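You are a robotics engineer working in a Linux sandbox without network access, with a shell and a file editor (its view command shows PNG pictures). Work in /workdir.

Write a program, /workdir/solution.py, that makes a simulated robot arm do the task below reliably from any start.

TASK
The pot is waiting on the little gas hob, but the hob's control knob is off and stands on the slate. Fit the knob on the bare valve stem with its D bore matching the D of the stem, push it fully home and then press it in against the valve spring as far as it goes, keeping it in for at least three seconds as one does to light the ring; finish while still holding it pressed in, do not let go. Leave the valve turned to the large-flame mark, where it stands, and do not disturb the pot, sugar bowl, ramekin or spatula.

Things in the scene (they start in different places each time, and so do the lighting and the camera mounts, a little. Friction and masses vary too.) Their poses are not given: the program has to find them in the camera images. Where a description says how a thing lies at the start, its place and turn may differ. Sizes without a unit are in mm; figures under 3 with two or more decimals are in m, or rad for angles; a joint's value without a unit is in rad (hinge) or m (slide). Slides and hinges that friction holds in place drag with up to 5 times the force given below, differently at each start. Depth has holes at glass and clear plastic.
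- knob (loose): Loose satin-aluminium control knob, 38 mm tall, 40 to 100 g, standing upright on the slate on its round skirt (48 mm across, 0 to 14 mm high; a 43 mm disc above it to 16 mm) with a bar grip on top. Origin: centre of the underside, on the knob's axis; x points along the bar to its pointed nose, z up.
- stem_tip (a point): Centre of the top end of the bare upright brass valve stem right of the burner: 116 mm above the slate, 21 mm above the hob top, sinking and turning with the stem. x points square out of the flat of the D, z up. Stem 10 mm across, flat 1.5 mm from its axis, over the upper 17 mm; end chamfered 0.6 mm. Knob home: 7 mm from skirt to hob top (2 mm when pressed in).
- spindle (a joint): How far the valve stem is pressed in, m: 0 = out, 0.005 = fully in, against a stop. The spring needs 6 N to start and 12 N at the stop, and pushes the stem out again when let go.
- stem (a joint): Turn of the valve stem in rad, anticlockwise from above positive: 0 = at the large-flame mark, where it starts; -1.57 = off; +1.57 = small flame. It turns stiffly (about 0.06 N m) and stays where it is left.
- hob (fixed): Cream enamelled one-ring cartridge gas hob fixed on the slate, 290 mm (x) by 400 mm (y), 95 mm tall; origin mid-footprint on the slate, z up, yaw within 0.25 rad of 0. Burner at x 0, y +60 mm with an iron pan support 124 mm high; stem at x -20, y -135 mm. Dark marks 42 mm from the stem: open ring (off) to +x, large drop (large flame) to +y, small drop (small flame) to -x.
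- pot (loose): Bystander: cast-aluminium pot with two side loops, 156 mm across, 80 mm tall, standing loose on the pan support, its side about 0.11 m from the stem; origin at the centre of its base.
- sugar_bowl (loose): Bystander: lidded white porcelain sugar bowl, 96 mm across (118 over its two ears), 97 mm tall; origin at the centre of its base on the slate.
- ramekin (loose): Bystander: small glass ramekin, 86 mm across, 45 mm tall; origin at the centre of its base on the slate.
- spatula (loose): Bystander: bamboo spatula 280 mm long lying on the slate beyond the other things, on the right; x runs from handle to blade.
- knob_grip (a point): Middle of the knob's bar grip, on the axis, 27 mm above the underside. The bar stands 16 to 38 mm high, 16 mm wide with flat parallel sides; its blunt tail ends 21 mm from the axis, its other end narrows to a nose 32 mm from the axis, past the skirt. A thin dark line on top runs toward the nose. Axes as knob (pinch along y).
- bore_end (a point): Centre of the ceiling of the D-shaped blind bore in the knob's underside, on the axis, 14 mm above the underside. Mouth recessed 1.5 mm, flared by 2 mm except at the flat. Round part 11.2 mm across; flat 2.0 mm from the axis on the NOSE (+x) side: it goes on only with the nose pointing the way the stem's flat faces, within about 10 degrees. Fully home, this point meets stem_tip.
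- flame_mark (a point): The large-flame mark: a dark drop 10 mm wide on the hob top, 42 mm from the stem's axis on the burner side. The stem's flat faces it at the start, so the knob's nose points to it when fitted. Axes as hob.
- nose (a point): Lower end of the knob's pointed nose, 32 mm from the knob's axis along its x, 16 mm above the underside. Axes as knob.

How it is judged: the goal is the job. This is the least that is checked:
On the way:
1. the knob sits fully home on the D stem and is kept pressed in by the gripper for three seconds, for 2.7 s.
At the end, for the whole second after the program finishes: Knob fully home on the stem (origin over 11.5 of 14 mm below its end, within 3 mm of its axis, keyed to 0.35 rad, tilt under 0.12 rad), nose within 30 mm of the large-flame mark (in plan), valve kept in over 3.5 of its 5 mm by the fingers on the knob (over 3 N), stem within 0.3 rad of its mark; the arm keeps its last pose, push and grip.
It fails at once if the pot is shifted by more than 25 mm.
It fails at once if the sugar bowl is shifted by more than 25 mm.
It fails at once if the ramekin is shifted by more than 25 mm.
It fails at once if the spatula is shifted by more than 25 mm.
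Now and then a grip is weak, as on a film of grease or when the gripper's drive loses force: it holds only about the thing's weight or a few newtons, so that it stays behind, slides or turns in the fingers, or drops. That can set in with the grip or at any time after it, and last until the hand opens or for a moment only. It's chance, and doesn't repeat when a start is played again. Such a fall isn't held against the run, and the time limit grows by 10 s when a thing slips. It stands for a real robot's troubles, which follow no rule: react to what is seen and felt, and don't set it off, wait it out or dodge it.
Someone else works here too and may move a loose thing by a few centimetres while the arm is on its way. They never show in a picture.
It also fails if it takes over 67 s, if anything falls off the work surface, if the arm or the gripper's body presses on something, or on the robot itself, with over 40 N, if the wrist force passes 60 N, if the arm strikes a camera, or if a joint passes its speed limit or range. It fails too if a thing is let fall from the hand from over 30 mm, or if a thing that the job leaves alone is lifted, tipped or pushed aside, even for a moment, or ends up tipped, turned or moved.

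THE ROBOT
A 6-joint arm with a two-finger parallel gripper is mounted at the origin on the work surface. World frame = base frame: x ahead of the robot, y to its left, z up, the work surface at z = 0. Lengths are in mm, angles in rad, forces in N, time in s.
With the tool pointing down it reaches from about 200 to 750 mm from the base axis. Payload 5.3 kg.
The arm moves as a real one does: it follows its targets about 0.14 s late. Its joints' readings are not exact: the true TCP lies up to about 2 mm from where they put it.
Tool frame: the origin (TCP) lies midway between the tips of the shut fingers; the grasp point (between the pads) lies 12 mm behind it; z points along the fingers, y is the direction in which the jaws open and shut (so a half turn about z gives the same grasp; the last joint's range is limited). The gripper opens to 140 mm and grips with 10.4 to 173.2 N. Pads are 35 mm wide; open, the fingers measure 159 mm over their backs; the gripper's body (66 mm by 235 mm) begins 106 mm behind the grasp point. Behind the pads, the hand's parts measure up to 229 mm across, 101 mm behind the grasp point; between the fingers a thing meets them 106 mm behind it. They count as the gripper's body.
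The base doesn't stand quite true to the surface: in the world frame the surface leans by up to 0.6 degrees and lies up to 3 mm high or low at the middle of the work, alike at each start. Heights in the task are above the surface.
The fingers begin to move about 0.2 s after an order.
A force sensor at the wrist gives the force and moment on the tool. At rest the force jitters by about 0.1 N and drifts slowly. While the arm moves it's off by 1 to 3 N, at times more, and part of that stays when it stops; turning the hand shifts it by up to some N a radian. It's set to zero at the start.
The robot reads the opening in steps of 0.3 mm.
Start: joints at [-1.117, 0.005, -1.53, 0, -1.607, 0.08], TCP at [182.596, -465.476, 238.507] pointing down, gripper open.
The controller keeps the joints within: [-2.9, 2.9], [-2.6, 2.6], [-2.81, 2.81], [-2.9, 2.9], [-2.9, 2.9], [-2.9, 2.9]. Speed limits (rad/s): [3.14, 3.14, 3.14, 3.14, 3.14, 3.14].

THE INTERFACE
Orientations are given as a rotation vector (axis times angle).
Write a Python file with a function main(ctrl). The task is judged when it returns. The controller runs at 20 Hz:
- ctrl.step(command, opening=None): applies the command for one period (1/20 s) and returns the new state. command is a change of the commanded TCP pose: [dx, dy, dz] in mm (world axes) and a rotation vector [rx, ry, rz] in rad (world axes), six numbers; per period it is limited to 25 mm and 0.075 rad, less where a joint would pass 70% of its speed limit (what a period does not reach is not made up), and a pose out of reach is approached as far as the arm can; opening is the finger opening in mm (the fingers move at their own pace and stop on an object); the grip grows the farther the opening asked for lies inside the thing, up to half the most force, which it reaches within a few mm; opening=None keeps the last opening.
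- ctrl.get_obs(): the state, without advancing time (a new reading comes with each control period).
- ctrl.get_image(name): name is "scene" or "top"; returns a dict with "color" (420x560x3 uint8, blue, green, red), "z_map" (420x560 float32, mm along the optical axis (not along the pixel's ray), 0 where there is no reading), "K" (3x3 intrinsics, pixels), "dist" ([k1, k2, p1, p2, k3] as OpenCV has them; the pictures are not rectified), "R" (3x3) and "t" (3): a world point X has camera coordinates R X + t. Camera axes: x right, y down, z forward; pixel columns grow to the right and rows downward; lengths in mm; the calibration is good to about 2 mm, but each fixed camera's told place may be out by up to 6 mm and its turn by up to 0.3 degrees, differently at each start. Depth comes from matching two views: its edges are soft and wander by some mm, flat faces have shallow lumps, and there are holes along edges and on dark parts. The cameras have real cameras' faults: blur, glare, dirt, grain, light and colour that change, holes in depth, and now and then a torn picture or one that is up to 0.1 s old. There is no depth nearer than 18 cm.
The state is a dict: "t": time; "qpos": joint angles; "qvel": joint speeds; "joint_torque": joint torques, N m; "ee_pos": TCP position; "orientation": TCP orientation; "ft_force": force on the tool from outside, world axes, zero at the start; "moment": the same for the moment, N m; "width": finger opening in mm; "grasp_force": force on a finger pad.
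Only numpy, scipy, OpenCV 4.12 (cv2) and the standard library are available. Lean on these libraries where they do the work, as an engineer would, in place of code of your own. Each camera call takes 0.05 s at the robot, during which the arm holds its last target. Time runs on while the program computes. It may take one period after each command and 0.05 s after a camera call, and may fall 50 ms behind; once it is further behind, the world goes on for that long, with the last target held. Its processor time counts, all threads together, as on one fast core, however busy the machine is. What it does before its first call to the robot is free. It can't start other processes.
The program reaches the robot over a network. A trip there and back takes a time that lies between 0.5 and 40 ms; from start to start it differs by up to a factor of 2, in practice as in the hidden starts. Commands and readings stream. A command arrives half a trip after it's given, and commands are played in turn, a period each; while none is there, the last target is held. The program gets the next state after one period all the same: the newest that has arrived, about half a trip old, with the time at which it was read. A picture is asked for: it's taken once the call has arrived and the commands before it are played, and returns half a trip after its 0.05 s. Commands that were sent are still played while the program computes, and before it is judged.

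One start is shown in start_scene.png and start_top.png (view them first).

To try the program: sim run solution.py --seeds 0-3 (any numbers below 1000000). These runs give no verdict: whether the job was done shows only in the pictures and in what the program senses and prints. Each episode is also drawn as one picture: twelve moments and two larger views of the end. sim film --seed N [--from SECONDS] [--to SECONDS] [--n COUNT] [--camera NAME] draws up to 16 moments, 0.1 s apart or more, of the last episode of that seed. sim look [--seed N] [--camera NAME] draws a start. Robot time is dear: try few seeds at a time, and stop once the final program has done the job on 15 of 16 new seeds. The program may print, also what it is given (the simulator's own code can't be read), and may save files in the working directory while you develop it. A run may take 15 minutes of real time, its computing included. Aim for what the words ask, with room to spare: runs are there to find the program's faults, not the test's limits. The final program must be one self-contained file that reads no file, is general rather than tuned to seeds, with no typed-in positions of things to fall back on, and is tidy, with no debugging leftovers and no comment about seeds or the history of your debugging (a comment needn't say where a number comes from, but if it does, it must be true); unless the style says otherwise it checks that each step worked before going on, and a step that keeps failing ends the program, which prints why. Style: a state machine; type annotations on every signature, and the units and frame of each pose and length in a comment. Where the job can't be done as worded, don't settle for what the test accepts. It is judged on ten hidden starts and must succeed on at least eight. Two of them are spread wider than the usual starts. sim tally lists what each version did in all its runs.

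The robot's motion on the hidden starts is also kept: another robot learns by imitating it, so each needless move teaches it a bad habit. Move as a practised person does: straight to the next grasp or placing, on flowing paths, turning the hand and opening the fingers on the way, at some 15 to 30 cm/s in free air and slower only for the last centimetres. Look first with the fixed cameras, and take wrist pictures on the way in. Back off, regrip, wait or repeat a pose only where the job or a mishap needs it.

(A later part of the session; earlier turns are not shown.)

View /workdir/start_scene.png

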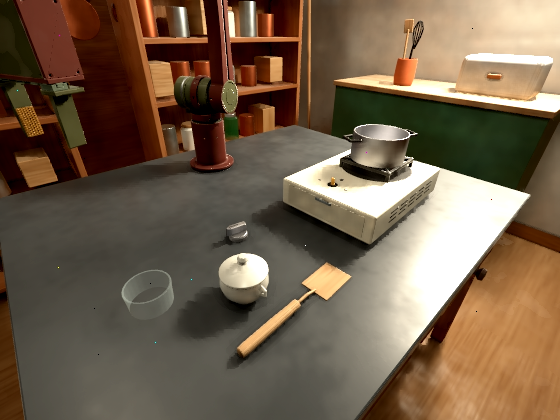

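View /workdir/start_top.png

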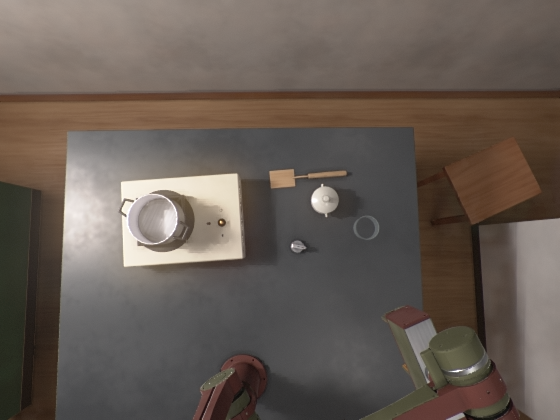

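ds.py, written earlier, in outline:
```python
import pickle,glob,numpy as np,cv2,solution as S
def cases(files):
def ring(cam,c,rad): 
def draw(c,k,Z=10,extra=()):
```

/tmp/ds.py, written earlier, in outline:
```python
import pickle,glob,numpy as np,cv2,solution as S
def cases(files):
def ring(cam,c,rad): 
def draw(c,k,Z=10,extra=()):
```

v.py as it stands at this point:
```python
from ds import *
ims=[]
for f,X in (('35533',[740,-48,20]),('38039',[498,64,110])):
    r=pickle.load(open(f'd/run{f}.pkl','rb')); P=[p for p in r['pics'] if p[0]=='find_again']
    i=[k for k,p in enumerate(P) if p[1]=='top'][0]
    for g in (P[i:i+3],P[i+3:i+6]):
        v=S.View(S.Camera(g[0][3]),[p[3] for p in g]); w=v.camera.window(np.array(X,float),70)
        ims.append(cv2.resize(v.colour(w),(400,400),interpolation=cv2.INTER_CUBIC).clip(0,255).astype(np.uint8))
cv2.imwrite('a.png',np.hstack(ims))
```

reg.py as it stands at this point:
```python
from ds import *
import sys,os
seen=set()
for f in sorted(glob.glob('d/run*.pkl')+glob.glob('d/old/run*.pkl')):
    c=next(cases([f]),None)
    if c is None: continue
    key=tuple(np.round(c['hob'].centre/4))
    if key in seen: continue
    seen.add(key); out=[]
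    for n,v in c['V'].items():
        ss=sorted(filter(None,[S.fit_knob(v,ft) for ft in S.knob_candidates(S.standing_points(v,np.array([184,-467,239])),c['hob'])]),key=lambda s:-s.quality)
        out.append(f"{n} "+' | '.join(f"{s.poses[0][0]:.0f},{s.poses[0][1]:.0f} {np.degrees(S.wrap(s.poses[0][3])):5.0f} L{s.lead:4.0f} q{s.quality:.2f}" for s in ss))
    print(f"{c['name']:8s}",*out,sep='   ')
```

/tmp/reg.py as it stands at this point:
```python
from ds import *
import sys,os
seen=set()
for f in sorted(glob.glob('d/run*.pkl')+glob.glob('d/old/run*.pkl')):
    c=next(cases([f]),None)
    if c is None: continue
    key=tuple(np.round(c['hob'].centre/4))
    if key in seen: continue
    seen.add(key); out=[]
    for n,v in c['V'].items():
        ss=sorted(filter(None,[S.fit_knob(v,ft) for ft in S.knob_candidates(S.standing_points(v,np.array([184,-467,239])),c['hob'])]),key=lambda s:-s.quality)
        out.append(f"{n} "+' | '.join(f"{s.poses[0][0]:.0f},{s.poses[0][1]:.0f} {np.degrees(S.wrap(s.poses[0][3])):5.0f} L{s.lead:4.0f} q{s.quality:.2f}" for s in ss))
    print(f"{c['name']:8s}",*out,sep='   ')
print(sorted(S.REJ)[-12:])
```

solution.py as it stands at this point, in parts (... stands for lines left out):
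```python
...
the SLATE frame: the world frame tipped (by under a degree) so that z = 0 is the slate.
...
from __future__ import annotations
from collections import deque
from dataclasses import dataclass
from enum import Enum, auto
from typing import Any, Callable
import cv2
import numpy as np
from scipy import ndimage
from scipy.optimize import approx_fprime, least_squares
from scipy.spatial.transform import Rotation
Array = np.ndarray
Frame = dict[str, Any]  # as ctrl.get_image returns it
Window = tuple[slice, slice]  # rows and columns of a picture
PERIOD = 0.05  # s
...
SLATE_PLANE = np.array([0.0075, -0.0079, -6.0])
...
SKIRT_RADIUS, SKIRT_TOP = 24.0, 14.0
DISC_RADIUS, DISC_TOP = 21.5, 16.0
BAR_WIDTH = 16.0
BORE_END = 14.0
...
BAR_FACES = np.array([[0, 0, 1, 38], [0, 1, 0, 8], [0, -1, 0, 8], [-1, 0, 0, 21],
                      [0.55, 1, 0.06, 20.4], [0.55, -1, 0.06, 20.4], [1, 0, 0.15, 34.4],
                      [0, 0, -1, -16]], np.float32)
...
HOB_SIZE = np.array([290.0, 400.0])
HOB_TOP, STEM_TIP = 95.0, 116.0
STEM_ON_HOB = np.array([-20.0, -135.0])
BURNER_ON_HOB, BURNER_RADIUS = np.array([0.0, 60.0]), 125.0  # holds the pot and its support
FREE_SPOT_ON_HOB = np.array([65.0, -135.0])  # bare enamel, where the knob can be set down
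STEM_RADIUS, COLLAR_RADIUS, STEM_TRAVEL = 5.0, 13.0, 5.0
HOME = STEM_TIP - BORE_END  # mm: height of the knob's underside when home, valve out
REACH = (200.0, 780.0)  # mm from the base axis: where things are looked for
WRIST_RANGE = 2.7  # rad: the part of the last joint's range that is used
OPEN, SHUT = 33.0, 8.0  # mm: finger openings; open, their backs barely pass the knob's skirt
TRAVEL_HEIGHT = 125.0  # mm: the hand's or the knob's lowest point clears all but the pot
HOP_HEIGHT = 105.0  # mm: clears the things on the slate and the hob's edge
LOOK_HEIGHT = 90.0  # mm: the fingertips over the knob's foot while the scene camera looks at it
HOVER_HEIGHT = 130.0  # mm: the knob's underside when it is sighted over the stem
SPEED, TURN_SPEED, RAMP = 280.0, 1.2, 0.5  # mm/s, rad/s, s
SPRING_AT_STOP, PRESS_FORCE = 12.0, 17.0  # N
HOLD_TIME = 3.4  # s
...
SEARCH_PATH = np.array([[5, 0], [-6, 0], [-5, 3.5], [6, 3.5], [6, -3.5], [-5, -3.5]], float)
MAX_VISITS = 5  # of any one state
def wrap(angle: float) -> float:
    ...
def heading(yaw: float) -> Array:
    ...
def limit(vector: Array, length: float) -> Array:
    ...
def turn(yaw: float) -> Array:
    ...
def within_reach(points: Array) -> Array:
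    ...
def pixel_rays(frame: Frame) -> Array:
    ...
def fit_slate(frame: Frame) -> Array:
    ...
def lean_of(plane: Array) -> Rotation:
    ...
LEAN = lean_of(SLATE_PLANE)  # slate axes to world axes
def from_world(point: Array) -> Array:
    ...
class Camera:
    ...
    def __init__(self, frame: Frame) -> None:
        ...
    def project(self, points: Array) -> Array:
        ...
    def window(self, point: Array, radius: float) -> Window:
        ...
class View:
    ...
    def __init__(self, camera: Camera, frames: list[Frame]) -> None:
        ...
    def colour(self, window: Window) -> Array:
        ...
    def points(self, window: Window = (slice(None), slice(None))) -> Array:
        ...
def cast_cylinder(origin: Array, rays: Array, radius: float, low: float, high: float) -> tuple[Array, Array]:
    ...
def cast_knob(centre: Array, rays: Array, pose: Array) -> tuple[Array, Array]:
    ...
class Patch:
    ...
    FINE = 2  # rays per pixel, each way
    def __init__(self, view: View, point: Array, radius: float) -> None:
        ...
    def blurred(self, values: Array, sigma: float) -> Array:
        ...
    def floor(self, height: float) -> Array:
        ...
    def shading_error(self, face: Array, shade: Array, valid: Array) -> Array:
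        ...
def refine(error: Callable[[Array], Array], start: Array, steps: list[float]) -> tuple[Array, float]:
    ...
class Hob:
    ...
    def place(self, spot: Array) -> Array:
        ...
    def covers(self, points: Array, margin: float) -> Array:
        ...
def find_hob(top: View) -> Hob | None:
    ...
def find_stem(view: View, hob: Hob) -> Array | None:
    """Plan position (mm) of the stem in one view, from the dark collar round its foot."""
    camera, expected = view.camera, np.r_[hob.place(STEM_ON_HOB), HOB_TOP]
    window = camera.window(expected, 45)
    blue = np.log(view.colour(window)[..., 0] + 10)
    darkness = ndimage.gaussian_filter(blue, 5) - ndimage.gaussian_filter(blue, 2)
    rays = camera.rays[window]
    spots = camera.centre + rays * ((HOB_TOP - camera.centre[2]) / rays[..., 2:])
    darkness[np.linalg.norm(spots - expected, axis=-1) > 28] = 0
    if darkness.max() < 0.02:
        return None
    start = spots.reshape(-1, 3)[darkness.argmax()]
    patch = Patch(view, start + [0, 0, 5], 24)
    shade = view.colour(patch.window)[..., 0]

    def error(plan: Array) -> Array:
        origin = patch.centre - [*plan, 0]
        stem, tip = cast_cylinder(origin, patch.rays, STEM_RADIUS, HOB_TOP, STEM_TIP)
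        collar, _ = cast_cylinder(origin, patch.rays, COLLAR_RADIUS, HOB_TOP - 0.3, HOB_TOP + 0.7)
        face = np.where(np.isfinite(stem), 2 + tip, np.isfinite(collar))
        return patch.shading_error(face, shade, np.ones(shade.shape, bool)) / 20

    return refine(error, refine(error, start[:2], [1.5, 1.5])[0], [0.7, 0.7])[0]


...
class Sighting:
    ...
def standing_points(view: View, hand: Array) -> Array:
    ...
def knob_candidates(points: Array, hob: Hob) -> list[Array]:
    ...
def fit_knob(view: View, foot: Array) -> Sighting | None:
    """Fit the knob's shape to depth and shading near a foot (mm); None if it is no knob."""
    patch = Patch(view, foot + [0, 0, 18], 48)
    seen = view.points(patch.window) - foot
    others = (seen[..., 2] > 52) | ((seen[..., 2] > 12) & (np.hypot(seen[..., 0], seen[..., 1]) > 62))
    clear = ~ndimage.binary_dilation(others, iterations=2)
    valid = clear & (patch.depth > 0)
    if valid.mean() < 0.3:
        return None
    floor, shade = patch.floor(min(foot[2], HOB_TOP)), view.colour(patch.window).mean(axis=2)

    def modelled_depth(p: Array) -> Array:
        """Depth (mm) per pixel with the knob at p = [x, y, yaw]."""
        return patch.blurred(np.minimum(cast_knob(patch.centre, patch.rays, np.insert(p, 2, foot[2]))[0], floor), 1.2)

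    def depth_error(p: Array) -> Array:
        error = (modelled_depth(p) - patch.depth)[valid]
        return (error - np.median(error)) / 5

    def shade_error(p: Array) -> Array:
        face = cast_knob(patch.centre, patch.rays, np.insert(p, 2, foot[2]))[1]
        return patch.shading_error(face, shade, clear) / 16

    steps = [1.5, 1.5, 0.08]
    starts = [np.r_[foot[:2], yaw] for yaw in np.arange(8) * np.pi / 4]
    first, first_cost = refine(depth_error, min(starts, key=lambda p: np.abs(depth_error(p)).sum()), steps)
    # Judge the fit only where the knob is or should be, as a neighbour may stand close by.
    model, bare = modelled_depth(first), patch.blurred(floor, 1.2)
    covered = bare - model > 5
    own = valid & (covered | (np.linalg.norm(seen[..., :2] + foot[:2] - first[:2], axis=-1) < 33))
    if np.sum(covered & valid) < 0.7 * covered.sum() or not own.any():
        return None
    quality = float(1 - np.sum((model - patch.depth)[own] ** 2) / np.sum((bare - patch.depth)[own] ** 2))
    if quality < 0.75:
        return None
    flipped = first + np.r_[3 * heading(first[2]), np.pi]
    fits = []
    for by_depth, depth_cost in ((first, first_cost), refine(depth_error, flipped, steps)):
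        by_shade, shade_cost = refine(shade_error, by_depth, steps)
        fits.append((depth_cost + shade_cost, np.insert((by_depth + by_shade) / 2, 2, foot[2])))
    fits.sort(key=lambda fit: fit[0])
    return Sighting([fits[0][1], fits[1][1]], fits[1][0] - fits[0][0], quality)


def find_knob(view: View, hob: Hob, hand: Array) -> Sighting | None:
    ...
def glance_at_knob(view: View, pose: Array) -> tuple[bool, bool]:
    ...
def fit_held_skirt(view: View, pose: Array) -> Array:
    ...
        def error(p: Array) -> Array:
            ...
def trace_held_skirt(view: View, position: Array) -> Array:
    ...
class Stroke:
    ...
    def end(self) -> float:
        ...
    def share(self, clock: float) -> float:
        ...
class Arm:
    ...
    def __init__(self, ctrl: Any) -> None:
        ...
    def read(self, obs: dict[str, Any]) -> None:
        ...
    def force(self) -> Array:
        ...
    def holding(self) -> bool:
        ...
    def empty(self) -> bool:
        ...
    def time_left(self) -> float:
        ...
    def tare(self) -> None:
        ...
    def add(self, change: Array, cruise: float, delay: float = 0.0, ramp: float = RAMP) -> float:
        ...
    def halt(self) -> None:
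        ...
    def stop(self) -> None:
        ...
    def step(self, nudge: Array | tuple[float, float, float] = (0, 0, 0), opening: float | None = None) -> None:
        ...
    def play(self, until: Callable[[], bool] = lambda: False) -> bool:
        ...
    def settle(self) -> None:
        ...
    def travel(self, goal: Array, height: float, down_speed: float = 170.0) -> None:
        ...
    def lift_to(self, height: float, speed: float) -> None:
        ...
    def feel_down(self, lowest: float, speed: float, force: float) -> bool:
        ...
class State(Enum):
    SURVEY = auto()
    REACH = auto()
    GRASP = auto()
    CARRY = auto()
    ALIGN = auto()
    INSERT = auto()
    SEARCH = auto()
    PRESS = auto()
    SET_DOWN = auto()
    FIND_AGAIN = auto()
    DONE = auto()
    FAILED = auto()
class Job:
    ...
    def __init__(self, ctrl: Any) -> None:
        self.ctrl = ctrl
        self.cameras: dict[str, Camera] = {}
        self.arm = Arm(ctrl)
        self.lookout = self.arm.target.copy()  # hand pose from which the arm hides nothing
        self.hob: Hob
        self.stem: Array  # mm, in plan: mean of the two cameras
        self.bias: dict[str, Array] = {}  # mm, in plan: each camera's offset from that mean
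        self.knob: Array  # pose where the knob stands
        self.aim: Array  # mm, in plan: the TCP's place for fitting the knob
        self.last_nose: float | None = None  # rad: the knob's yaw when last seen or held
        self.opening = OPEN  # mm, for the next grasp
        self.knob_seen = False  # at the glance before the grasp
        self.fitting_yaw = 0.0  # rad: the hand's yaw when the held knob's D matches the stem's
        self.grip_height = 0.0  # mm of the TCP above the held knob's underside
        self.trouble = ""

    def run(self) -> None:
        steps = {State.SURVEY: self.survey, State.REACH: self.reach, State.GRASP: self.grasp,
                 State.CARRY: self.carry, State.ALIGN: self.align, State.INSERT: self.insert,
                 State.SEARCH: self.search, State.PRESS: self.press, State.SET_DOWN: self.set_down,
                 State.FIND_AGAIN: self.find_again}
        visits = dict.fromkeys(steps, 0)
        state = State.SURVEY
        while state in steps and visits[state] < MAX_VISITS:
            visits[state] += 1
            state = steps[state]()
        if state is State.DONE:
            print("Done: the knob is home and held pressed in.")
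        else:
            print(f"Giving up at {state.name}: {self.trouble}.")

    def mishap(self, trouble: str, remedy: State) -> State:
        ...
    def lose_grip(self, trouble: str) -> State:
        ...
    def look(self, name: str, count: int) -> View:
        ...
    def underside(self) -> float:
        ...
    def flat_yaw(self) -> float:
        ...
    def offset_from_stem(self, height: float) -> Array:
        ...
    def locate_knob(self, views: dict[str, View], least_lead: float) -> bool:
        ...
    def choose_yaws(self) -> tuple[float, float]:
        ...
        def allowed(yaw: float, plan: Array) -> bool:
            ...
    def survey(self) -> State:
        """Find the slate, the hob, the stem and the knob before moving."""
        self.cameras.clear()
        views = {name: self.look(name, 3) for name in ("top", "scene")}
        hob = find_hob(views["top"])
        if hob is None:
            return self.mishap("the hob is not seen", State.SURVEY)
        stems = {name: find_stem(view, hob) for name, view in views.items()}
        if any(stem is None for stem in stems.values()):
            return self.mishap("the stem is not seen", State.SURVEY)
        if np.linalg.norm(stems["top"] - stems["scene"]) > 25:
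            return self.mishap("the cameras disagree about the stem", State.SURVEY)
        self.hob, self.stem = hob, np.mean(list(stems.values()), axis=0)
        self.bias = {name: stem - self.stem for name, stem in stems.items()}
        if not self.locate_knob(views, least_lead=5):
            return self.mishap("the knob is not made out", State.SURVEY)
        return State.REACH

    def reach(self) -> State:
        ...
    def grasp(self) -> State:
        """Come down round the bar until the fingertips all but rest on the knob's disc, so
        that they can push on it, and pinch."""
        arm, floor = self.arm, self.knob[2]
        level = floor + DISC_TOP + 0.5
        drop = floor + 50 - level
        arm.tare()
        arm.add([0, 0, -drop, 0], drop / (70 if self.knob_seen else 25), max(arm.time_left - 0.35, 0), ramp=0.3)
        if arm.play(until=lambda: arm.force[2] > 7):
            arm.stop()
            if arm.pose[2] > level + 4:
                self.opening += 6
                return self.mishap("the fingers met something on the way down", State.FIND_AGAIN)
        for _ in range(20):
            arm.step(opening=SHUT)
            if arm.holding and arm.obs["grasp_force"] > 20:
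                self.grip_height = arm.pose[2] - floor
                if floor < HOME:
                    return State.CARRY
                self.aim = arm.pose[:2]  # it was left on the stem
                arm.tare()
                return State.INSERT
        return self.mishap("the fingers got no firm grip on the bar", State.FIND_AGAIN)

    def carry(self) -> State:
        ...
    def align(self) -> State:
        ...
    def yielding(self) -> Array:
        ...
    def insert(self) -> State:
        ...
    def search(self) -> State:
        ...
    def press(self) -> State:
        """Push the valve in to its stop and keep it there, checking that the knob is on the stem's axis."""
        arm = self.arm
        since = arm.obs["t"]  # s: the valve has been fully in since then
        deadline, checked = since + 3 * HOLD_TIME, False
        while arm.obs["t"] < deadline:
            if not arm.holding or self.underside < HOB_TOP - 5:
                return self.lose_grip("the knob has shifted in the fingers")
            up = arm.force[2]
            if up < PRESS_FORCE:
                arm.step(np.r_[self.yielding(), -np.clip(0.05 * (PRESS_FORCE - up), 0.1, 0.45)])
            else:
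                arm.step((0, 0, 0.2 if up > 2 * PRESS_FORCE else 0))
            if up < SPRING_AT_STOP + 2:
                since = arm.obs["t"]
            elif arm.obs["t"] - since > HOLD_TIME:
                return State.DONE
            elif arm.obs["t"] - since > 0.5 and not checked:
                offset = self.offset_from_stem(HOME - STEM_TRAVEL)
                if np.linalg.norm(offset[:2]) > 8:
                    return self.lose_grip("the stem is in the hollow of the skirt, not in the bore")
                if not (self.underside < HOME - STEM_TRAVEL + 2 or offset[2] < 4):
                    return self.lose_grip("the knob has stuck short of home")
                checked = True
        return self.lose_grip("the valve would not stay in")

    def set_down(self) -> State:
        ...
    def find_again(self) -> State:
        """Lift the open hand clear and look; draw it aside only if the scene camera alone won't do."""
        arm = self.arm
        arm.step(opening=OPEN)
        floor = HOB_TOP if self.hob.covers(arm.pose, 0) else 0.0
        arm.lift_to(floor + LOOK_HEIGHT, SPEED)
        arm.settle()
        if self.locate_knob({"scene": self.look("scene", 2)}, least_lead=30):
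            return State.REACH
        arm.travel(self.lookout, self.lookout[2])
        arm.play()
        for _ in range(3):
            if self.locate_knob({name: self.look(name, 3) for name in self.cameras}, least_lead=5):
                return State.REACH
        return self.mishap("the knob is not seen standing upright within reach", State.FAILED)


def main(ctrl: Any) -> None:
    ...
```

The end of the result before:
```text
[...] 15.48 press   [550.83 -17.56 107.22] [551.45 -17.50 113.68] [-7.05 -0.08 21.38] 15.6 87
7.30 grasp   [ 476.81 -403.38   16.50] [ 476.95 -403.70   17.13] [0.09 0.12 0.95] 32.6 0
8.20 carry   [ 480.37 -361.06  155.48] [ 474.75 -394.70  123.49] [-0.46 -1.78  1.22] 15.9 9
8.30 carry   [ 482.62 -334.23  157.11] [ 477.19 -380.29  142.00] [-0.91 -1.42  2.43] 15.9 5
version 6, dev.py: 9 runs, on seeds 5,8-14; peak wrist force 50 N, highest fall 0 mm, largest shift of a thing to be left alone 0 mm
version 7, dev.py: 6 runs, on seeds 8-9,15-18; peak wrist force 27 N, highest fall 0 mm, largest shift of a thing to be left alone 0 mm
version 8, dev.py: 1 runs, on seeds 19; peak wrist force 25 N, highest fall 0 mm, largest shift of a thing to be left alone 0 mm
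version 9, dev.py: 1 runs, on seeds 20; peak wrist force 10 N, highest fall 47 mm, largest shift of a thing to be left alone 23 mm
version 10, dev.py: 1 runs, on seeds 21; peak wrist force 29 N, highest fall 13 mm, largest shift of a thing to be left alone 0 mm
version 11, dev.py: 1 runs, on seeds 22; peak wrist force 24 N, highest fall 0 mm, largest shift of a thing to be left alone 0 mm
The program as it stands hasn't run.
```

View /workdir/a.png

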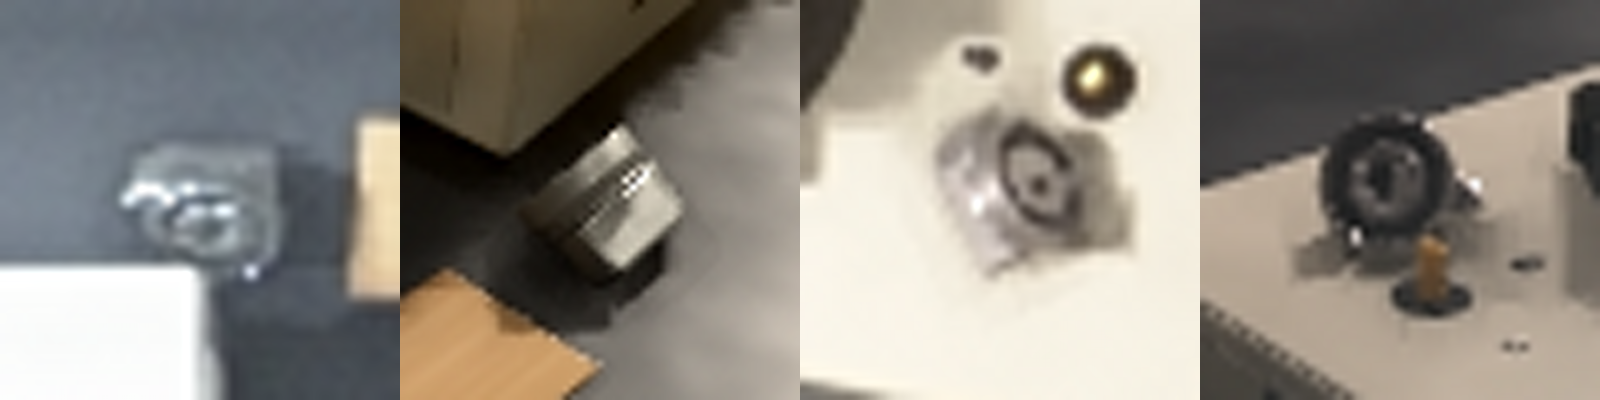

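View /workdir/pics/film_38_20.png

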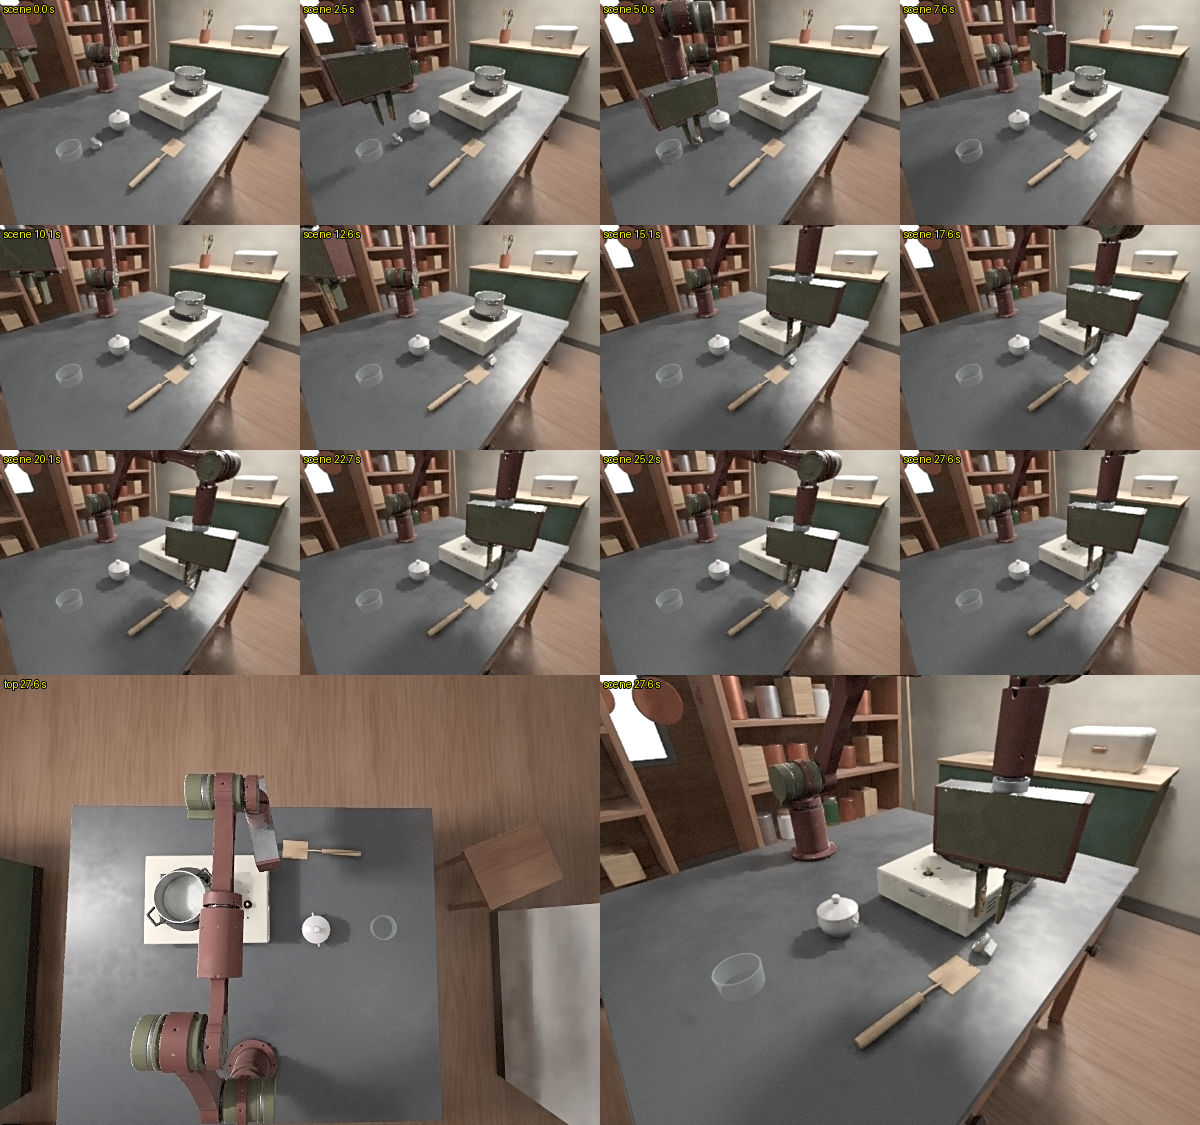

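```bash
cd /workdir; cat > v.py <<'E'
from ds import *
ims=[]
for f in ('50110','16260'):
    c=next(cases([f'd/run{f}.pkl'])); k=c['r']['notes'][0][1]['knob']; st=c['st']['scene']
    pr=S.View(c['view'].camera,[p[3] for p in c['r']['pics'] if p[0]=='press'][-3:])
    row=[]
    for v,X in ((c['V']['top'],k[:3]+[0,0,20]),(c['V']['scene'],k[:3]+[0,0,20]),(c['view'],np.r_[st,135]),(pr,np.r_[st,115])):
        row.append(cv2.resize(v.colour(v.camera.window(X,55)),(400,400),interpolation=cv2.INTER_CUBIC).clip(0,255).astype(np.uint8))
    ims.append(np.hstack(row))
cv2.imwrite('a.png',np.vstack(ims))
for f in ('35533','38039'):
    c=next(cases([f'd/run{f}.pkl']),None)
    r=pickle.load(open(f'd/run{f}.pkl','rb')); P=[p for p in r['pics'] if p[0]=='find_again']
    hob=S.find_hob(S.View(S.Camera(r['pics'][0][3]),[p[3] for p in r['pics'][:3]]))
    i=[k for k,p in enumerate(P) if p[1]=='top'][0]
    for g in (P[i:i+3],P[i+3:i+6]):
        v=S.View(S.Camera(g[0][3]),[p[3] for p in g]); print(f,g[0][1],S.find_knob(v,hob,np.array([184,-467,239])))
E
python3 v.py
```

View /workdir/a.png

```text
35533 top Sighting(poses=[array([742.9, -50.6,   0. ,   1.5]), array([737.6, -48.5,   0. ,   4.8])], lead=np.float64(28.05110587210976), quality=0.9583108425140381)
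35533 scene Sighting(poses=[array([738.4, -48. ,   0. ,   4.9]), array([738.4, -49.4,   0. ,   1.7])], lead=np.float64(40.854666464475486), quality=0.9383353590965271)
38039 top Sighting(poses=[array([501.8,  62.3,  95. ,   0.7]), array([503.7,  63.5,  95. ,   3.9])], lead=np.float64(8.683753286297133), quality=0.9636449217796326)
38039 scene None
```

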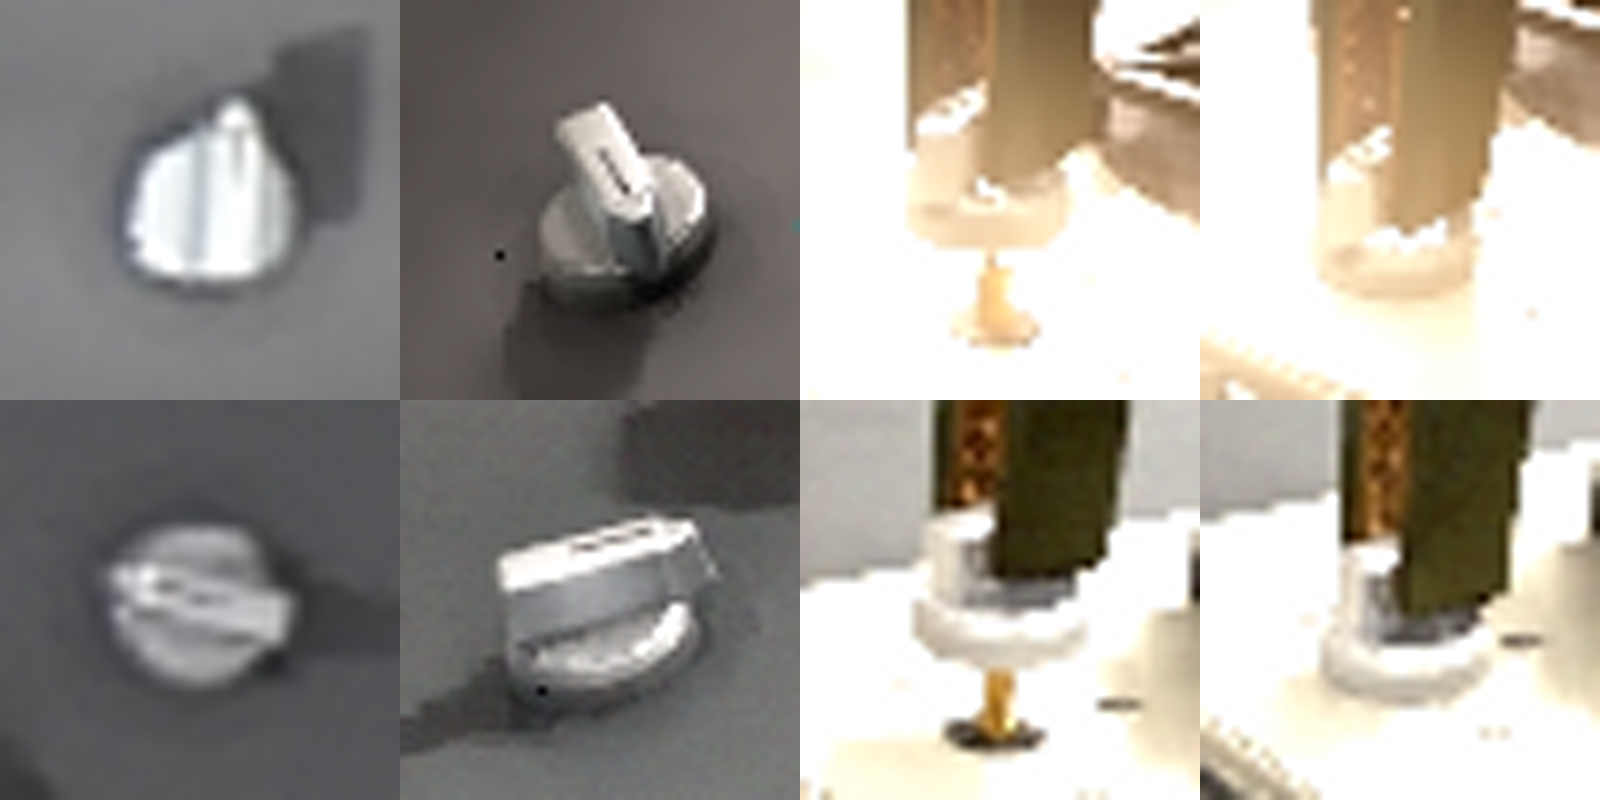

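```bash
cd /workdir; python3 - <<'E'
s=open('solution.py').read()
def rep(a,b):
    global s
    assert a in s,a
    s=s.replace(a,b)
s=s.replace("least_lead=5)","least_lead=15)")
rep("level = floor + DISC_TOP + 0.5","level = floor + DISC_TOP + 0.3")
rep('''        return self.mishap("the fingers got no firm grip on the bar", State.FIND_AGAIN)''','''        self.wide_grips += not (arm.holding or arm.empty)
        if self.wide_grips == 2:
            arm.step(opening=OPEN)
            return self.mishap("the bar cannot be pinched from above: the knob lies tipped over", State.FAILED)
        return self.mishap("the fingers got no firm grip on the bar", State.FIND_AGAIN)''')
rep("        self.knob_seen = False","        self.wide_grips = 0  # grasps that closed on something wider than the bar\n        self.knob_seen = False")
rep('''        if state is State.DONE:
            print("Done: the knob is home and held pressed in.")
        else:
            print(f"Giving up at {state.name}: {self.trouble}.")''','''        if state is State.DONE:
            print(f"Done: the knob is home, {self.off_axis:.1f} mm from the stem's axis by camera, "
                  f"and held pressed in with {self.arm.force[2]:.0f} N.")
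        else:
            print(f"Giving up: {self.trouble}.")''')
rep('''                if np.linalg.norm(offset[:2]) > 8:''','''                self.off_axis = float(np.linalg.norm(offset[:2]))
                if self.off_axis > 8:''')
rep('''        self.trouble = ""''','''        self.off_axis = np.nan  # mm between the pressed knob's axis and the stem's, as seen
        self.trouble = ""''')
rep("min(starts, key","min(starts, key")
rep("fits[1][0] - fits[0][0], quality","float(fits[1][0] - fits[0][0]), quality")
open('solution.py','w').write(s)
E
sed 's/    if darkness.max() < 0.02:/    print(round(float(darkness.max()),2),end=" ")\n&/' solution.py > /tmp/solution.py; python3 /tmp/reg.py | tr ' ' '\n' | grep -E '^[01]\.[0-9][0-9]$' | sort -n | head -5 | xargs; cat solution.py | sed -n '/^class Arm/,$p'; awk 'length>120' solution.py
```

```text
0.12 0.14 0.23 0.35 0.35
class Arm:
    """Commands and readings in the slate frame."""

    def __init__(self, ctrl: Any) -> None:
        self.ctrl = ctrl
        self.strokes: list[Stroke] = []
        self.clock = 0.0  # s of path played
        self.forces: deque[Array] = deque(maxlen=4)  # N, the latest raw readings
        self.zero = np.zeros(3)  # N
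        self.read(ctrl.get_obs())
        self.target = self.pose.copy()  # the commanded pose
        self.attitude = Rotation.from_rotvec(self.obs["orientation"])  # commanded, world

    def read(self, obs: dict[str, Any]) -> None:
        self.obs = obs
        x_axis = (LEAN.inv() * Rotation.from_rotvec(obs["orientation"])).apply([1, 0, 0])
        rough_yaw = obs["qpos"][0] - obs["qpos"][5]  # rad: tells the whole turns apart
        yaw = rough_yaw + wrap(np.arctan2(x_axis[1], x_axis[0]) - rough_yaw)
        self.pose = np.r_[from_world(obs["ee_pos"]), yaw]  # of the TCP
        self.forces.append(LEAN.inv().apply(obs["ft_force"]))

    @property
    def force(self) -> Array:
        """Force on the tool (N) since the last tare."""
        return self.forces[-1] - self.zero

    @property
    def holding(self) -> bool:
        """Whether the fingers are as far apart as the knob's bar is wide."""
        return abs(self.obs["width"] - BAR_WIDTH) < 2.5

    @property
    def empty(self) -> bool:
        """Whether the fingers are closer together than the knob's bar is wide."""
        return self.obs["width"] <= BAR_WIDTH - 2.5

    @property
    def time_left(self) -> float:
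        """Time (s) until the planned strokes end."""
        return max((stroke.end for stroke in self.strokes), default=self.clock) - self.clock

    def tare(self) -> None:
        self.zero = np.mean(self.forces, axis=0)

    def add(self, change: Array, cruise: float, delay: float = 0.0, ramp: float = RAMP) -> float:
        """Plan a stroke (mm and rad) after a delay (s); returns the time (s) until it ends."""
        self.strokes.append(Stroke(np.asarray(change, float), self.clock + delay, max(cruise, PERIOD), ramp))
        return self.strokes[-1].end - self.clock

    def halt(self) -> None:
        """Drop the planned strokes."""
        self.strokes.clear()

    def stop(self) -> None:
        """Halt, and take back the descent that the arm has not made yet."""
        self.halt()
        self.step((0, 0, self.pose[2] - self.target[2]))

    def step(self, nudge: Array | tuple[float, float, float] = (0, 0, 0), opening: float | None = None) -> None:
        """Play one period of the planned strokes plus a nudge (mm); the opening is in mm."""
        change = np.r_[nudge, 0.0]
        for stroke in self.strokes:
            change += stroke.change * (stroke.share(self.clock + PERIOD) - stroke.share(self.clock))
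        self.clock += PERIOD
        self.strokes = [stroke for stroke in self.strokes if stroke.end > self.clock]
        self.target = self.target + change
        attitude = LEAN * Rotation.from_euler("xz", [np.pi, self.target[3]])
        command = np.r_[LEAN.apply(change[:3]), (attitude * self.attitude.inv()).as_rotvec()]
        self.attitude = attitude
        self.read(self.ctrl.step(command, opening))

    def play(self, until: Callable[[], bool] = lambda: False) -> bool:
        """Play the planned strokes out; True if a condition cut that short."""
        while self.strokes:
            self.step()
            if until():
                return True
        return False

    def settle(self) -> None:
        """Let the arm catch up with its target."""
        for _ in range(10):
            self.step()
            if np.linalg.norm((self.target - self.pose)[:3]) < 1.5:
                return

    def travel(self, goal: Array, height: float, down_speed: float = 170.0) -> None:
        """Plan one arc to a goal pose that crosses at a TCP height (mm) or above and comes
        straight down at a speed (mm/s)."""
        change = goal - self.target
        cruise = max(np.linalg.norm(change[:2]) / SPEED, abs(change[3]) / TURN_SPEED)
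        height = max(height, goal[2])
        rise, delay = height - self.target[2], 0.0
        if rise > 0:
            # A lift starts late, as the joints stick, so even a short one gets a head start.
            delay = max(self.add([0, 0, rise, 0], rise / SPEED, ramp=0.4) - 0.5, min(rise / 100, 0.3))
        else:
            cruise = max(cruise, np.hypot(np.linalg.norm(change[:2]), rise) / SPEED)
            self.add([0, 0, rise, 0], cruise)
        across = self.add(change * [1, 1, 0, 1], cruise, delay)
        drop = height - goal[2]
        self.add([0, 0, -drop, 0], drop / down_speed, max(across - RAMP + 0.05, delay))

    def lift_to(self, height: float, speed: float) -> None:
        """Raise the TCP straight up to a height (mm) at a speed (mm/s), unless it is about there or higher."""
        rise = height - self.target[2]
        if rise > 10:
            self.add([0, 0, rise, 0], rise / speed, ramp=0.4)
            self.play()

    def feel_down(self, lowest: float, speed: float, force: float) -> bool:
        """Creep down (mm/s) on top of the planned strokes until the tool is pushed up by a
        force (N), and stop there; False if the TCP gets to a lowest height (mm) first."""
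        while self.pose[2] > lowest:
            self.step((0, 0, -speed * PERIOD))
            if self.force[2] > force:
                self.stop()
                return True
        self.halt()
        return False


# --------------------------------------------------------------------------- the job

class State(Enum):
    SURVEY = auto()
    REACH = auto()
    GRASP = auto()
    CARRY = auto()
    ALIGN = auto()
    INSERT = auto()
    SEARCH = auto()
    PRESS = auto()
    SET_DOWN = auto()
    FIND_AGAIN = auto()
    DONE = auto()
    FAILED = auto()


class Job:
    """The state machine. Each state's method does one step, checks it and names the next."""

    def __init__(self, ctrl: Any) -> None:
        self.ctrl = ctrl
        self.cameras: dict[str, Camera] = {}
        self.arm = Arm(ctrl)
        self.lookout = self.arm.target.copy()  # hand pose from which the arm hides nothing
        self.hob: Hob
        self.stem: Array  # mm, in plan: mean of the two cameras
        self.bias: dict[str, Array] = {}  # mm, in plan: each camera's offset from that mean
        self.knob: Array  # pose where the knob stands
        self.aim: Array  # mm, in plan: the TCP's place for fitting the knob
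        self.last_nose: float | None = None  # rad: the knob's yaw when last seen or held
        self.opening = OPEN  # mm, for the next grasp
        self.wide_grips = 0  # grasps that closed on something wider than the bar
        self.knob_seen = False  # at the glance before the grasp
        self.fitting_yaw = 0.0  # rad: the hand's yaw when the held knob's D matches the stem's
        self.grip_height = 0.0  # mm of the TCP above the held knob's underside
        self.off_axis = np.nan  # mm between the pressed knob's axis and the stem's, as seen
        self.trouble = ""

    def run(self) -> None:
        steps = {State.SURVEY: self.survey, State.REACH: self.reach, State.GRASP: self.grasp,
                 State.CARRY: self.carry, State.ALIGN: self.align, State.INSERT: self.insert,
                 State.SEARCH: self.search, State.PRESS: self.press, State.SET_DOWN: self.set_down,
                 State.FIND_AGAIN: self.find_again}
        visits = dict.fromkeys(steps, 0)
        state = State.SURVEY
        while state in steps and visits[state] < MAX_VISITS:
            visits[state] += 1
            state = steps[state]()
        if state is State.DONE:
            print(f"Done: the knob is home, {self.off_axis:.1f} mm from the stem's axis by camera, "
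                  f"and held pressed in with {self.arm.force[2]:.0f} N.")
        else:
            print(f"Giving up: {self.trouble}.")

    def mishap(self, trouble: str, remedy: State) -> State:
        self.trouble = trouble
        print(f"{self.ctrl.get_obs()['t']:.1f} s: {trouble}; next {remedy.name}")
        return remedy

    def lose_grip(self, trouble: str) -> State:
        """The remedy when the knob is no longer held as it should be."""
        self.last_nose = self.arm.pose[3] + self.flat_yaw - self.fitting_yaw
        if self.arm.empty:
            return self.mishap("the knob slipped out of the fingers", State.FIND_AGAIN)
        return self.mishap(trouble, State.SET_DOWN)

    def look(self, name: str, count: int) -> View:
        frames = [self.ctrl.get_image(name) for _ in range(count)]
        if name not in self.cameras:
            self.cameras[name] = Camera(frames[0])
        return View(self.cameras[name], frames)

    @property
    def underside(self) -> float:
        """Height (mm) of the held knob's underside; it is lower if the knob has slid in the fingers."""
        return self.arm.pose[2] - self.grip_height

    @property
    def flat_yaw(self) -> float:
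        """Yaw (rad) that the stem's flat faces: toward the large-flame mark."""
        return self.hob.yaw + np.pi / 2

    def offset_from_stem(self, height: float) -> Array:
        """Where the scene camera sees the held knob (mm), from the stem's axis at a height (mm)."""
        place = np.r_[self.stem + self.bias["scene"], height]
        return fit_held_skirt(self.look("scene", 3), np.r_[place, self.flat_yaw]) - place

    def locate_knob(self, views: dict[str, View], least_lead: float) -> bool:
        """Set the knob's pose from the views, if they tell its nose by at least a lead."""
        found = {name: find_knob(view, self.hob, self.arm.pose) for name, view in views.items()}
        found = {name: sighting for name, sighting in found.items() if sighting}
        if not found:
            return False
        best = max(found.values(), key=lambda s: s.quality).poses[0]
        agreeing = {name: s for name, s in found.items() if np.linalg.norm((s.poses[0] - best)[:3]) < 30}
        vote = sum(s.lead * np.cos(s.poses[0][3] - best[3]) for s in agreeing.values())
        if self.last_nose is not None and abs(np.cos(self.last_nose - best[3])) > 0.9:
            vote += 40 * np.cos(self.last_nose - best[3])  # it has hardly turned, rather than by just a half turn
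        nose = best[3] + (np.pi if vote < 0 else 0)
        poses = {name: max(s.poses, key=lambda p: np.cos(p[3] - nose)) for name, s in agreeing.items()}
        plan = np.mean([pose[:2] - self.bias[name] for name, pose in poses.items()], axis=0)
        turns = [wrap(pose[3] - nose) for pose in poses.values()]
        weights = [2 if name == "scene" else 1 for name in poses]  # the scene camera is nearer
        self.knob = np.r_[plan, best[2], nose + np.average(turns, weights=weights)]
        return abs(vote) >= least_lead

    def choose_yaws(self) -> tuple[float, float]:
        """The hand's yaws (rad) for grasping and for fitting: least turning within the wrist's range."""
        def allowed(yaw: float, plan: Array) -> bool:
            return abs(np.arctan2(plan[1], plan[0]) + 0.08 - yaw) < WRIST_RANGE

        start, knob_yaw = self.arm.target[3], wrap(self.knob[3])
        pairs = [(knob_yaw + half * np.pi, self.flat_yaw + (half + 2 * whole) * np.pi)
                 for half in range(-2, 3) for whole in range(-2, 2)]
        return min((pair for pair in pairs if allowed(pair[0], self.knob) and allowed(pair[1], self.stem)),
                   key=lambda pair: abs(pair[0] - start) + abs(pair[1] - pair[0]))

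    def survey(self) -> State:
        """Find the slate, the hob, the stem and the knob before moving."""
        self.cameras.clear()
        views = {name: self.look(name, 3) for name in ("top", "scene")}
        hob = find_hob(views["top"])
        if hob is None:
            return self.mishap("the hob is not seen", State.SURVEY)
        stems = {name: find_stem(view, hob) for name, view in views.items()}
        if any(stem is None for stem in stems.values()):
            return self.mishap("the stem is not seen", State.SURVEY)
        if np.linalg.norm(stems["top"] - stems["scene"]) > 25:
            return self.mishap("the cameras disagree about the stem", State.SURVEY)
        self.hob, self.stem = hob, np.mean(list(stems.values()), axis=0)
        self.bias = {name: stem - self.stem for name, stem in stems.items()}
        if not self.locate_knob(views, least_lead=15):
            return self.mishap("the knob is not made out", State.SURVEY)
        return State.REACH

    def reach(self) -> State:
        """Swing over the knob and down to just above it, and glance whether it is still there."""
        arm, floor = self.arm, self.knob[2]
        grasp_yaw, self.fitting_yaw = self.choose_yaws()
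        self.last_nose = self.knob[3]
        short_hop = np.linalg.norm(arm.target[:2] - self.knob[:2]) < 60
        height = max(HOP_HEIGHT if short_hop else TRAVEL_HEIGHT, floor + LOOK_HEIGHT)
        arm.travel(np.r_[self.knob[:2], floor + 50, grasp_yaw], height)
        arm.step(opening=self.opening)
        arm.play(until=lambda: len(arm.strokes) == 1 and arm.target[2] < floor + LOOK_HEIGHT + 3)
        for _ in range(2):  # a second picture rules out a torn one
            self.knob_seen, gone = glance_at_knob(self.look("scene", 1), self.knob + np.r_[self.bias["scene"], 0, 0])
            if not gone:
                return State.GRASP
        arm.halt()
        return self.mishap("the knob has been moved", State.FIND_AGAIN)

    def grasp(self) -> State:
        """Come down round the bar until the fingertips all but rest on the knob's disc, so
        that they can push on it, and pinch."""
        arm, floor = self.arm, self.knob[2]
        level = floor + DISC_TOP + 0.3
        drop = floor + 50 - level
        arm.tare()
        arm.add([0, 0, -drop, 0], drop / (70 if self.knob_seen else 25), max(arm.time_left - 0.35, 0), ramp=0.3)
        if arm.play(until=lambda: arm.force[2] > 7):
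            arm.stop()
            if arm.pose[2] > level + 4:
                self.opening += 6
                return self.mishap("the fingers met something on the way down", State.FIND_AGAIN)
        for _ in range(20):
            arm.step(opening=SHUT)
            if arm.holding and arm.obs["grasp_force"] > 20:
                self.grip_height = arm.pose[2] - floor
                if floor < HOME:
                    return State.CARRY
                self.aim = arm.pose[:2]  # it was left on the stem
                arm.tare()
                return State.INSERT
        self.wide_grips += not (arm.holding or arm.empty)
        if self.wide_grips == 2:
            arm.step(opening=OPEN)
            return self.mishap("the bar cannot be pinched from above: the knob lies tipped over", State.FAILED)
        return self.mishap("the fingers got no firm grip on the bar", State.FIND_AGAIN)

    def carry(self) -> State:
        """Lift the knob over the other things to the stem, turning its nose to the mark."""
        arm = self.arm
        height = HOVER_HEIGHT + self.grip_height
        arm.travel(np.r_[self.stem, height, self.fitting_yaw], height + 10)
        arm.tare()
        if arm.play(until=lambda: arm.empty or np.linalg.norm(arm.force) > 20):
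            arm.halt()
            return self.lose_grip("the knob met something on the way")
        arm.settle()
        return State.ALIGN

    def align(self) -> State:
        """Compare knob and stem in one camera, so that its errors cancel, and close the gap."""
        arm = self.arm
        before = arm.pose
        view = self.look("scene", 3)
        arm.step()
        hand = (before + arm.pose)[:3] / 2  # mm, while the pictures were taken
        expected = hand + [*self.bias["scene"], -self.grip_height]  # mm, as that camera has it
        seen = fit_held_skirt(view, np.r_[expected, self.flat_yaw])
        sag = expected[2] - seen[2]  # mm that the knob has slid down in the fingers
        if not (arm.holding and np.linalg.norm((seen - expected)[:2]) < 16 and -5 < sag < 9):
            return self.lose_grip("the knob has shifted in the fingers")
        sag = sag if sag > 2.5 else 0.0  # less is within the depth's noise
        knob = trace_held_skirt(view, np.r_[seen[:2], expected[2] - sag])
        # The bore's mouth is flared except at the flat, so aim a little toward the nose.
        self.aim = self.stem + expected[:2] - knob + 1.1 * heading(self.flat_yaw)
        arm.tare()
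        arm.add([0, 0, STEM_TIP + 1 + sag + self.grip_height - arm.target[2], 0], 0.3, ramp=0.3)
        for _ in range(24):
            error = self.aim - arm.pose[:2]
            if not arm.strokes and np.linalg.norm(error) < 0.8:
                break
            # The joints stick over small moves, so the target leads by what is still missing.
            arm.step(np.r_[limit(self.aim + limit(error, 1.2) - arm.target[:2], 1.5), 0])
        arm.step(np.r_[self.aim - arm.target[:2], 0])
        return State.INSERT

    def yielding(self) -> Array:
        """Sideways nudge (mm, in plan) that lets the stem guide the knob."""
        side = self.arm.force[:2]
        excess = np.linalg.norm(side) - 1.0 - 0.25 * max(self.arm.force[2], 0)  # N beyond friction
        return limit(side, np.clip(0.07 * excess, 0, 0.3))

    def insert(self) -> State:
        """Lower the knob until the spring pushes back: on the bore's end, or on a miss."""
        arm = self.arm
        while arm.force[2] < 5.5:
            if not arm.holding:
                return self.lose_grip("the knob has shifted in the fingers")
            if self.underside < HOB_TOP - 3:
                return self.lose_grip("the knob met no stem")
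            arm.step(np.r_[self.yielding(), -14 * PERIOD])
        if self.underside < HOME + 3:
            return State.PRESS
        # A knob that has slid down in the fingers is home sooner than the arm's height says.
        if self.offset_from_stem(HOME + 5)[2] < 0:
            return State.PRESS
        return self.mishap("the stem is not in the bore yet", State.SEARCH)

    def search(self) -> State:
        """Slide the knob on the sprung stem until that jumps into the bore: first along the
        camera's line of sight, where the sighting is least sure."""
        arm = self.arm
        sight = self.stem - self.cameras["scene"].centre[:2]
        height = arm.pose[2] - 2.5  # mm: keeps the stem half pressed in
        for spot in SEARCH_PATH:
            goal = self.aim + turn(np.arctan2(sight[1], sight[0]))[:2, :2] @ spot
            for _ in range(50):
                side, up = arm.force[:2], arm.force[2]
                if not arm.holding:
                    return self.lose_grip("the knob has shifted in the fingers")
                if up < 4 and arm.pose[2] < height + 1.5 or arm.pose[2] < height - 4:
                    arm.step(np.r_[arm.pose[:2] - arm.target[:2], 0])
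                    return State.INSERT
                if np.linalg.norm(goal - arm.pose[:2]) < 1.5:
                    break
                in_flare = np.linalg.norm(side) > 0.55 * up + 0.5
                slide = limit(side, 0.4) if in_flare else limit(goal - arm.pose[:2], 0.7)
                arm.step(np.r_[slide, np.clip(0.15 * (height - arm.pose[2]), -0.2, 0.4)])
        self.last_nose = None  # it may have been mistaken
        return self.mishap("the bore was not found", State.SET_DOWN)

    def press(self) -> State:
        """Push the valve in to its stop and keep it there, checking that the knob is on the stem's axis."""
        arm = self.arm
        since = arm.obs["t"]  # s: the valve has been fully in since then
        deadline, checked = since + 3 * HOLD_TIME, False
        while arm.obs["t"] < deadline:
            if not arm.holding or self.underside < HOB_TOP - 5:
                return self.lose_grip("the knob has shifted in the fingers")
            up = arm.force[2]
            if up < PRESS_FORCE:
                arm.step(np.r_[self.yielding(), -np.clip(0.05 * (PRESS_FORCE - up), 0.1, 0.45)])
            else:
                arm.step((0, 0, 0.2 if up > 2 * PRESS_FORCE else 0))
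            if up < SPRING_AT_STOP + 2:
                since = arm.obs["t"]
            elif arm.obs["t"] - since > HOLD_TIME:
                return State.DONE
            elif arm.obs["t"] - since > 0.5 and not checked:
                offset = self.offset_from_stem(HOME - STEM_TRAVEL)
                self.off_axis = float(np.linalg.norm(offset[:2]))
                if self.off_axis > 8:
                    return self.lose_grip("the stem is in the hollow of the skirt, not in the bore")
                if not (self.underside < HOME - STEM_TRAVEL + 2 or offset[2] < 4):
                    return self.lose_grip("the knob has stuck short of home")
                checked = True
        return self.lose_grip("the valve would not stay in")

    def set_down(self) -> State:
        """Stand the knob on the hob top beside the stem, to take a fresh grip."""
        arm = self.arm
        clear = HOVER_HEIGHT + 10 + self.grip_height  # mm: TCP height with the knob well off the stem
        arm.lift_to(clear, speed=100)
        goal = np.r_[self.hob.place(FREE_SPOT_ON_HOB), HOB_TOP + 20 + self.grip_height, self.fitting_yaw]
        arm.travel(goal, clear, down_speed=80)
        arm.play()
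        arm.settle()
        arm.tare()
        if not arm.empty and not arm.feel_down(HOB_TOP + DISC_TOP - 5, speed=15, force=3):
            return self.mishap("the knob did not come to stand on the hob", State.FAILED)
        arm.step(opening=OPEN)
        for _ in range(8):
            arm.step()
        return State.FIND_AGAIN

    def find_again(self) -> State:
        """Lift the open hand clear and look; draw it aside only if the scene camera alone won't do."""
        arm = self.arm
        arm.step(opening=OPEN)
        floor = HOB_TOP if self.hob.covers(arm.pose, 0) else 0.0
        arm.lift_to(floor + LOOK_HEIGHT, SPEED)
        arm.settle()
        if self.locate_knob({"scene": self.look("scene", 2)}, least_lead=30):
            return State.REACH
        arm.travel(self.lookout, self.lookout[2])
        arm.play()
        for _ in range(3):
            if self.locate_knob({name: self.look(name, 3) for name in self.cameras}, least_lead=15):
                return State.REACH
        return self.mishap("the knob is not seen standing upright within reach", State.FAILED)


def main(ctrl: Any) -> None:
    Job(ctrl).run()
Traceback (most recent call last):
  File "/tmp/reg.py", line 14, in <module>
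    print(sorted(S.REJ)[-12:])
                 ^^^^^
AttributeError: module 'solution' has no attribute 'REJ'
```

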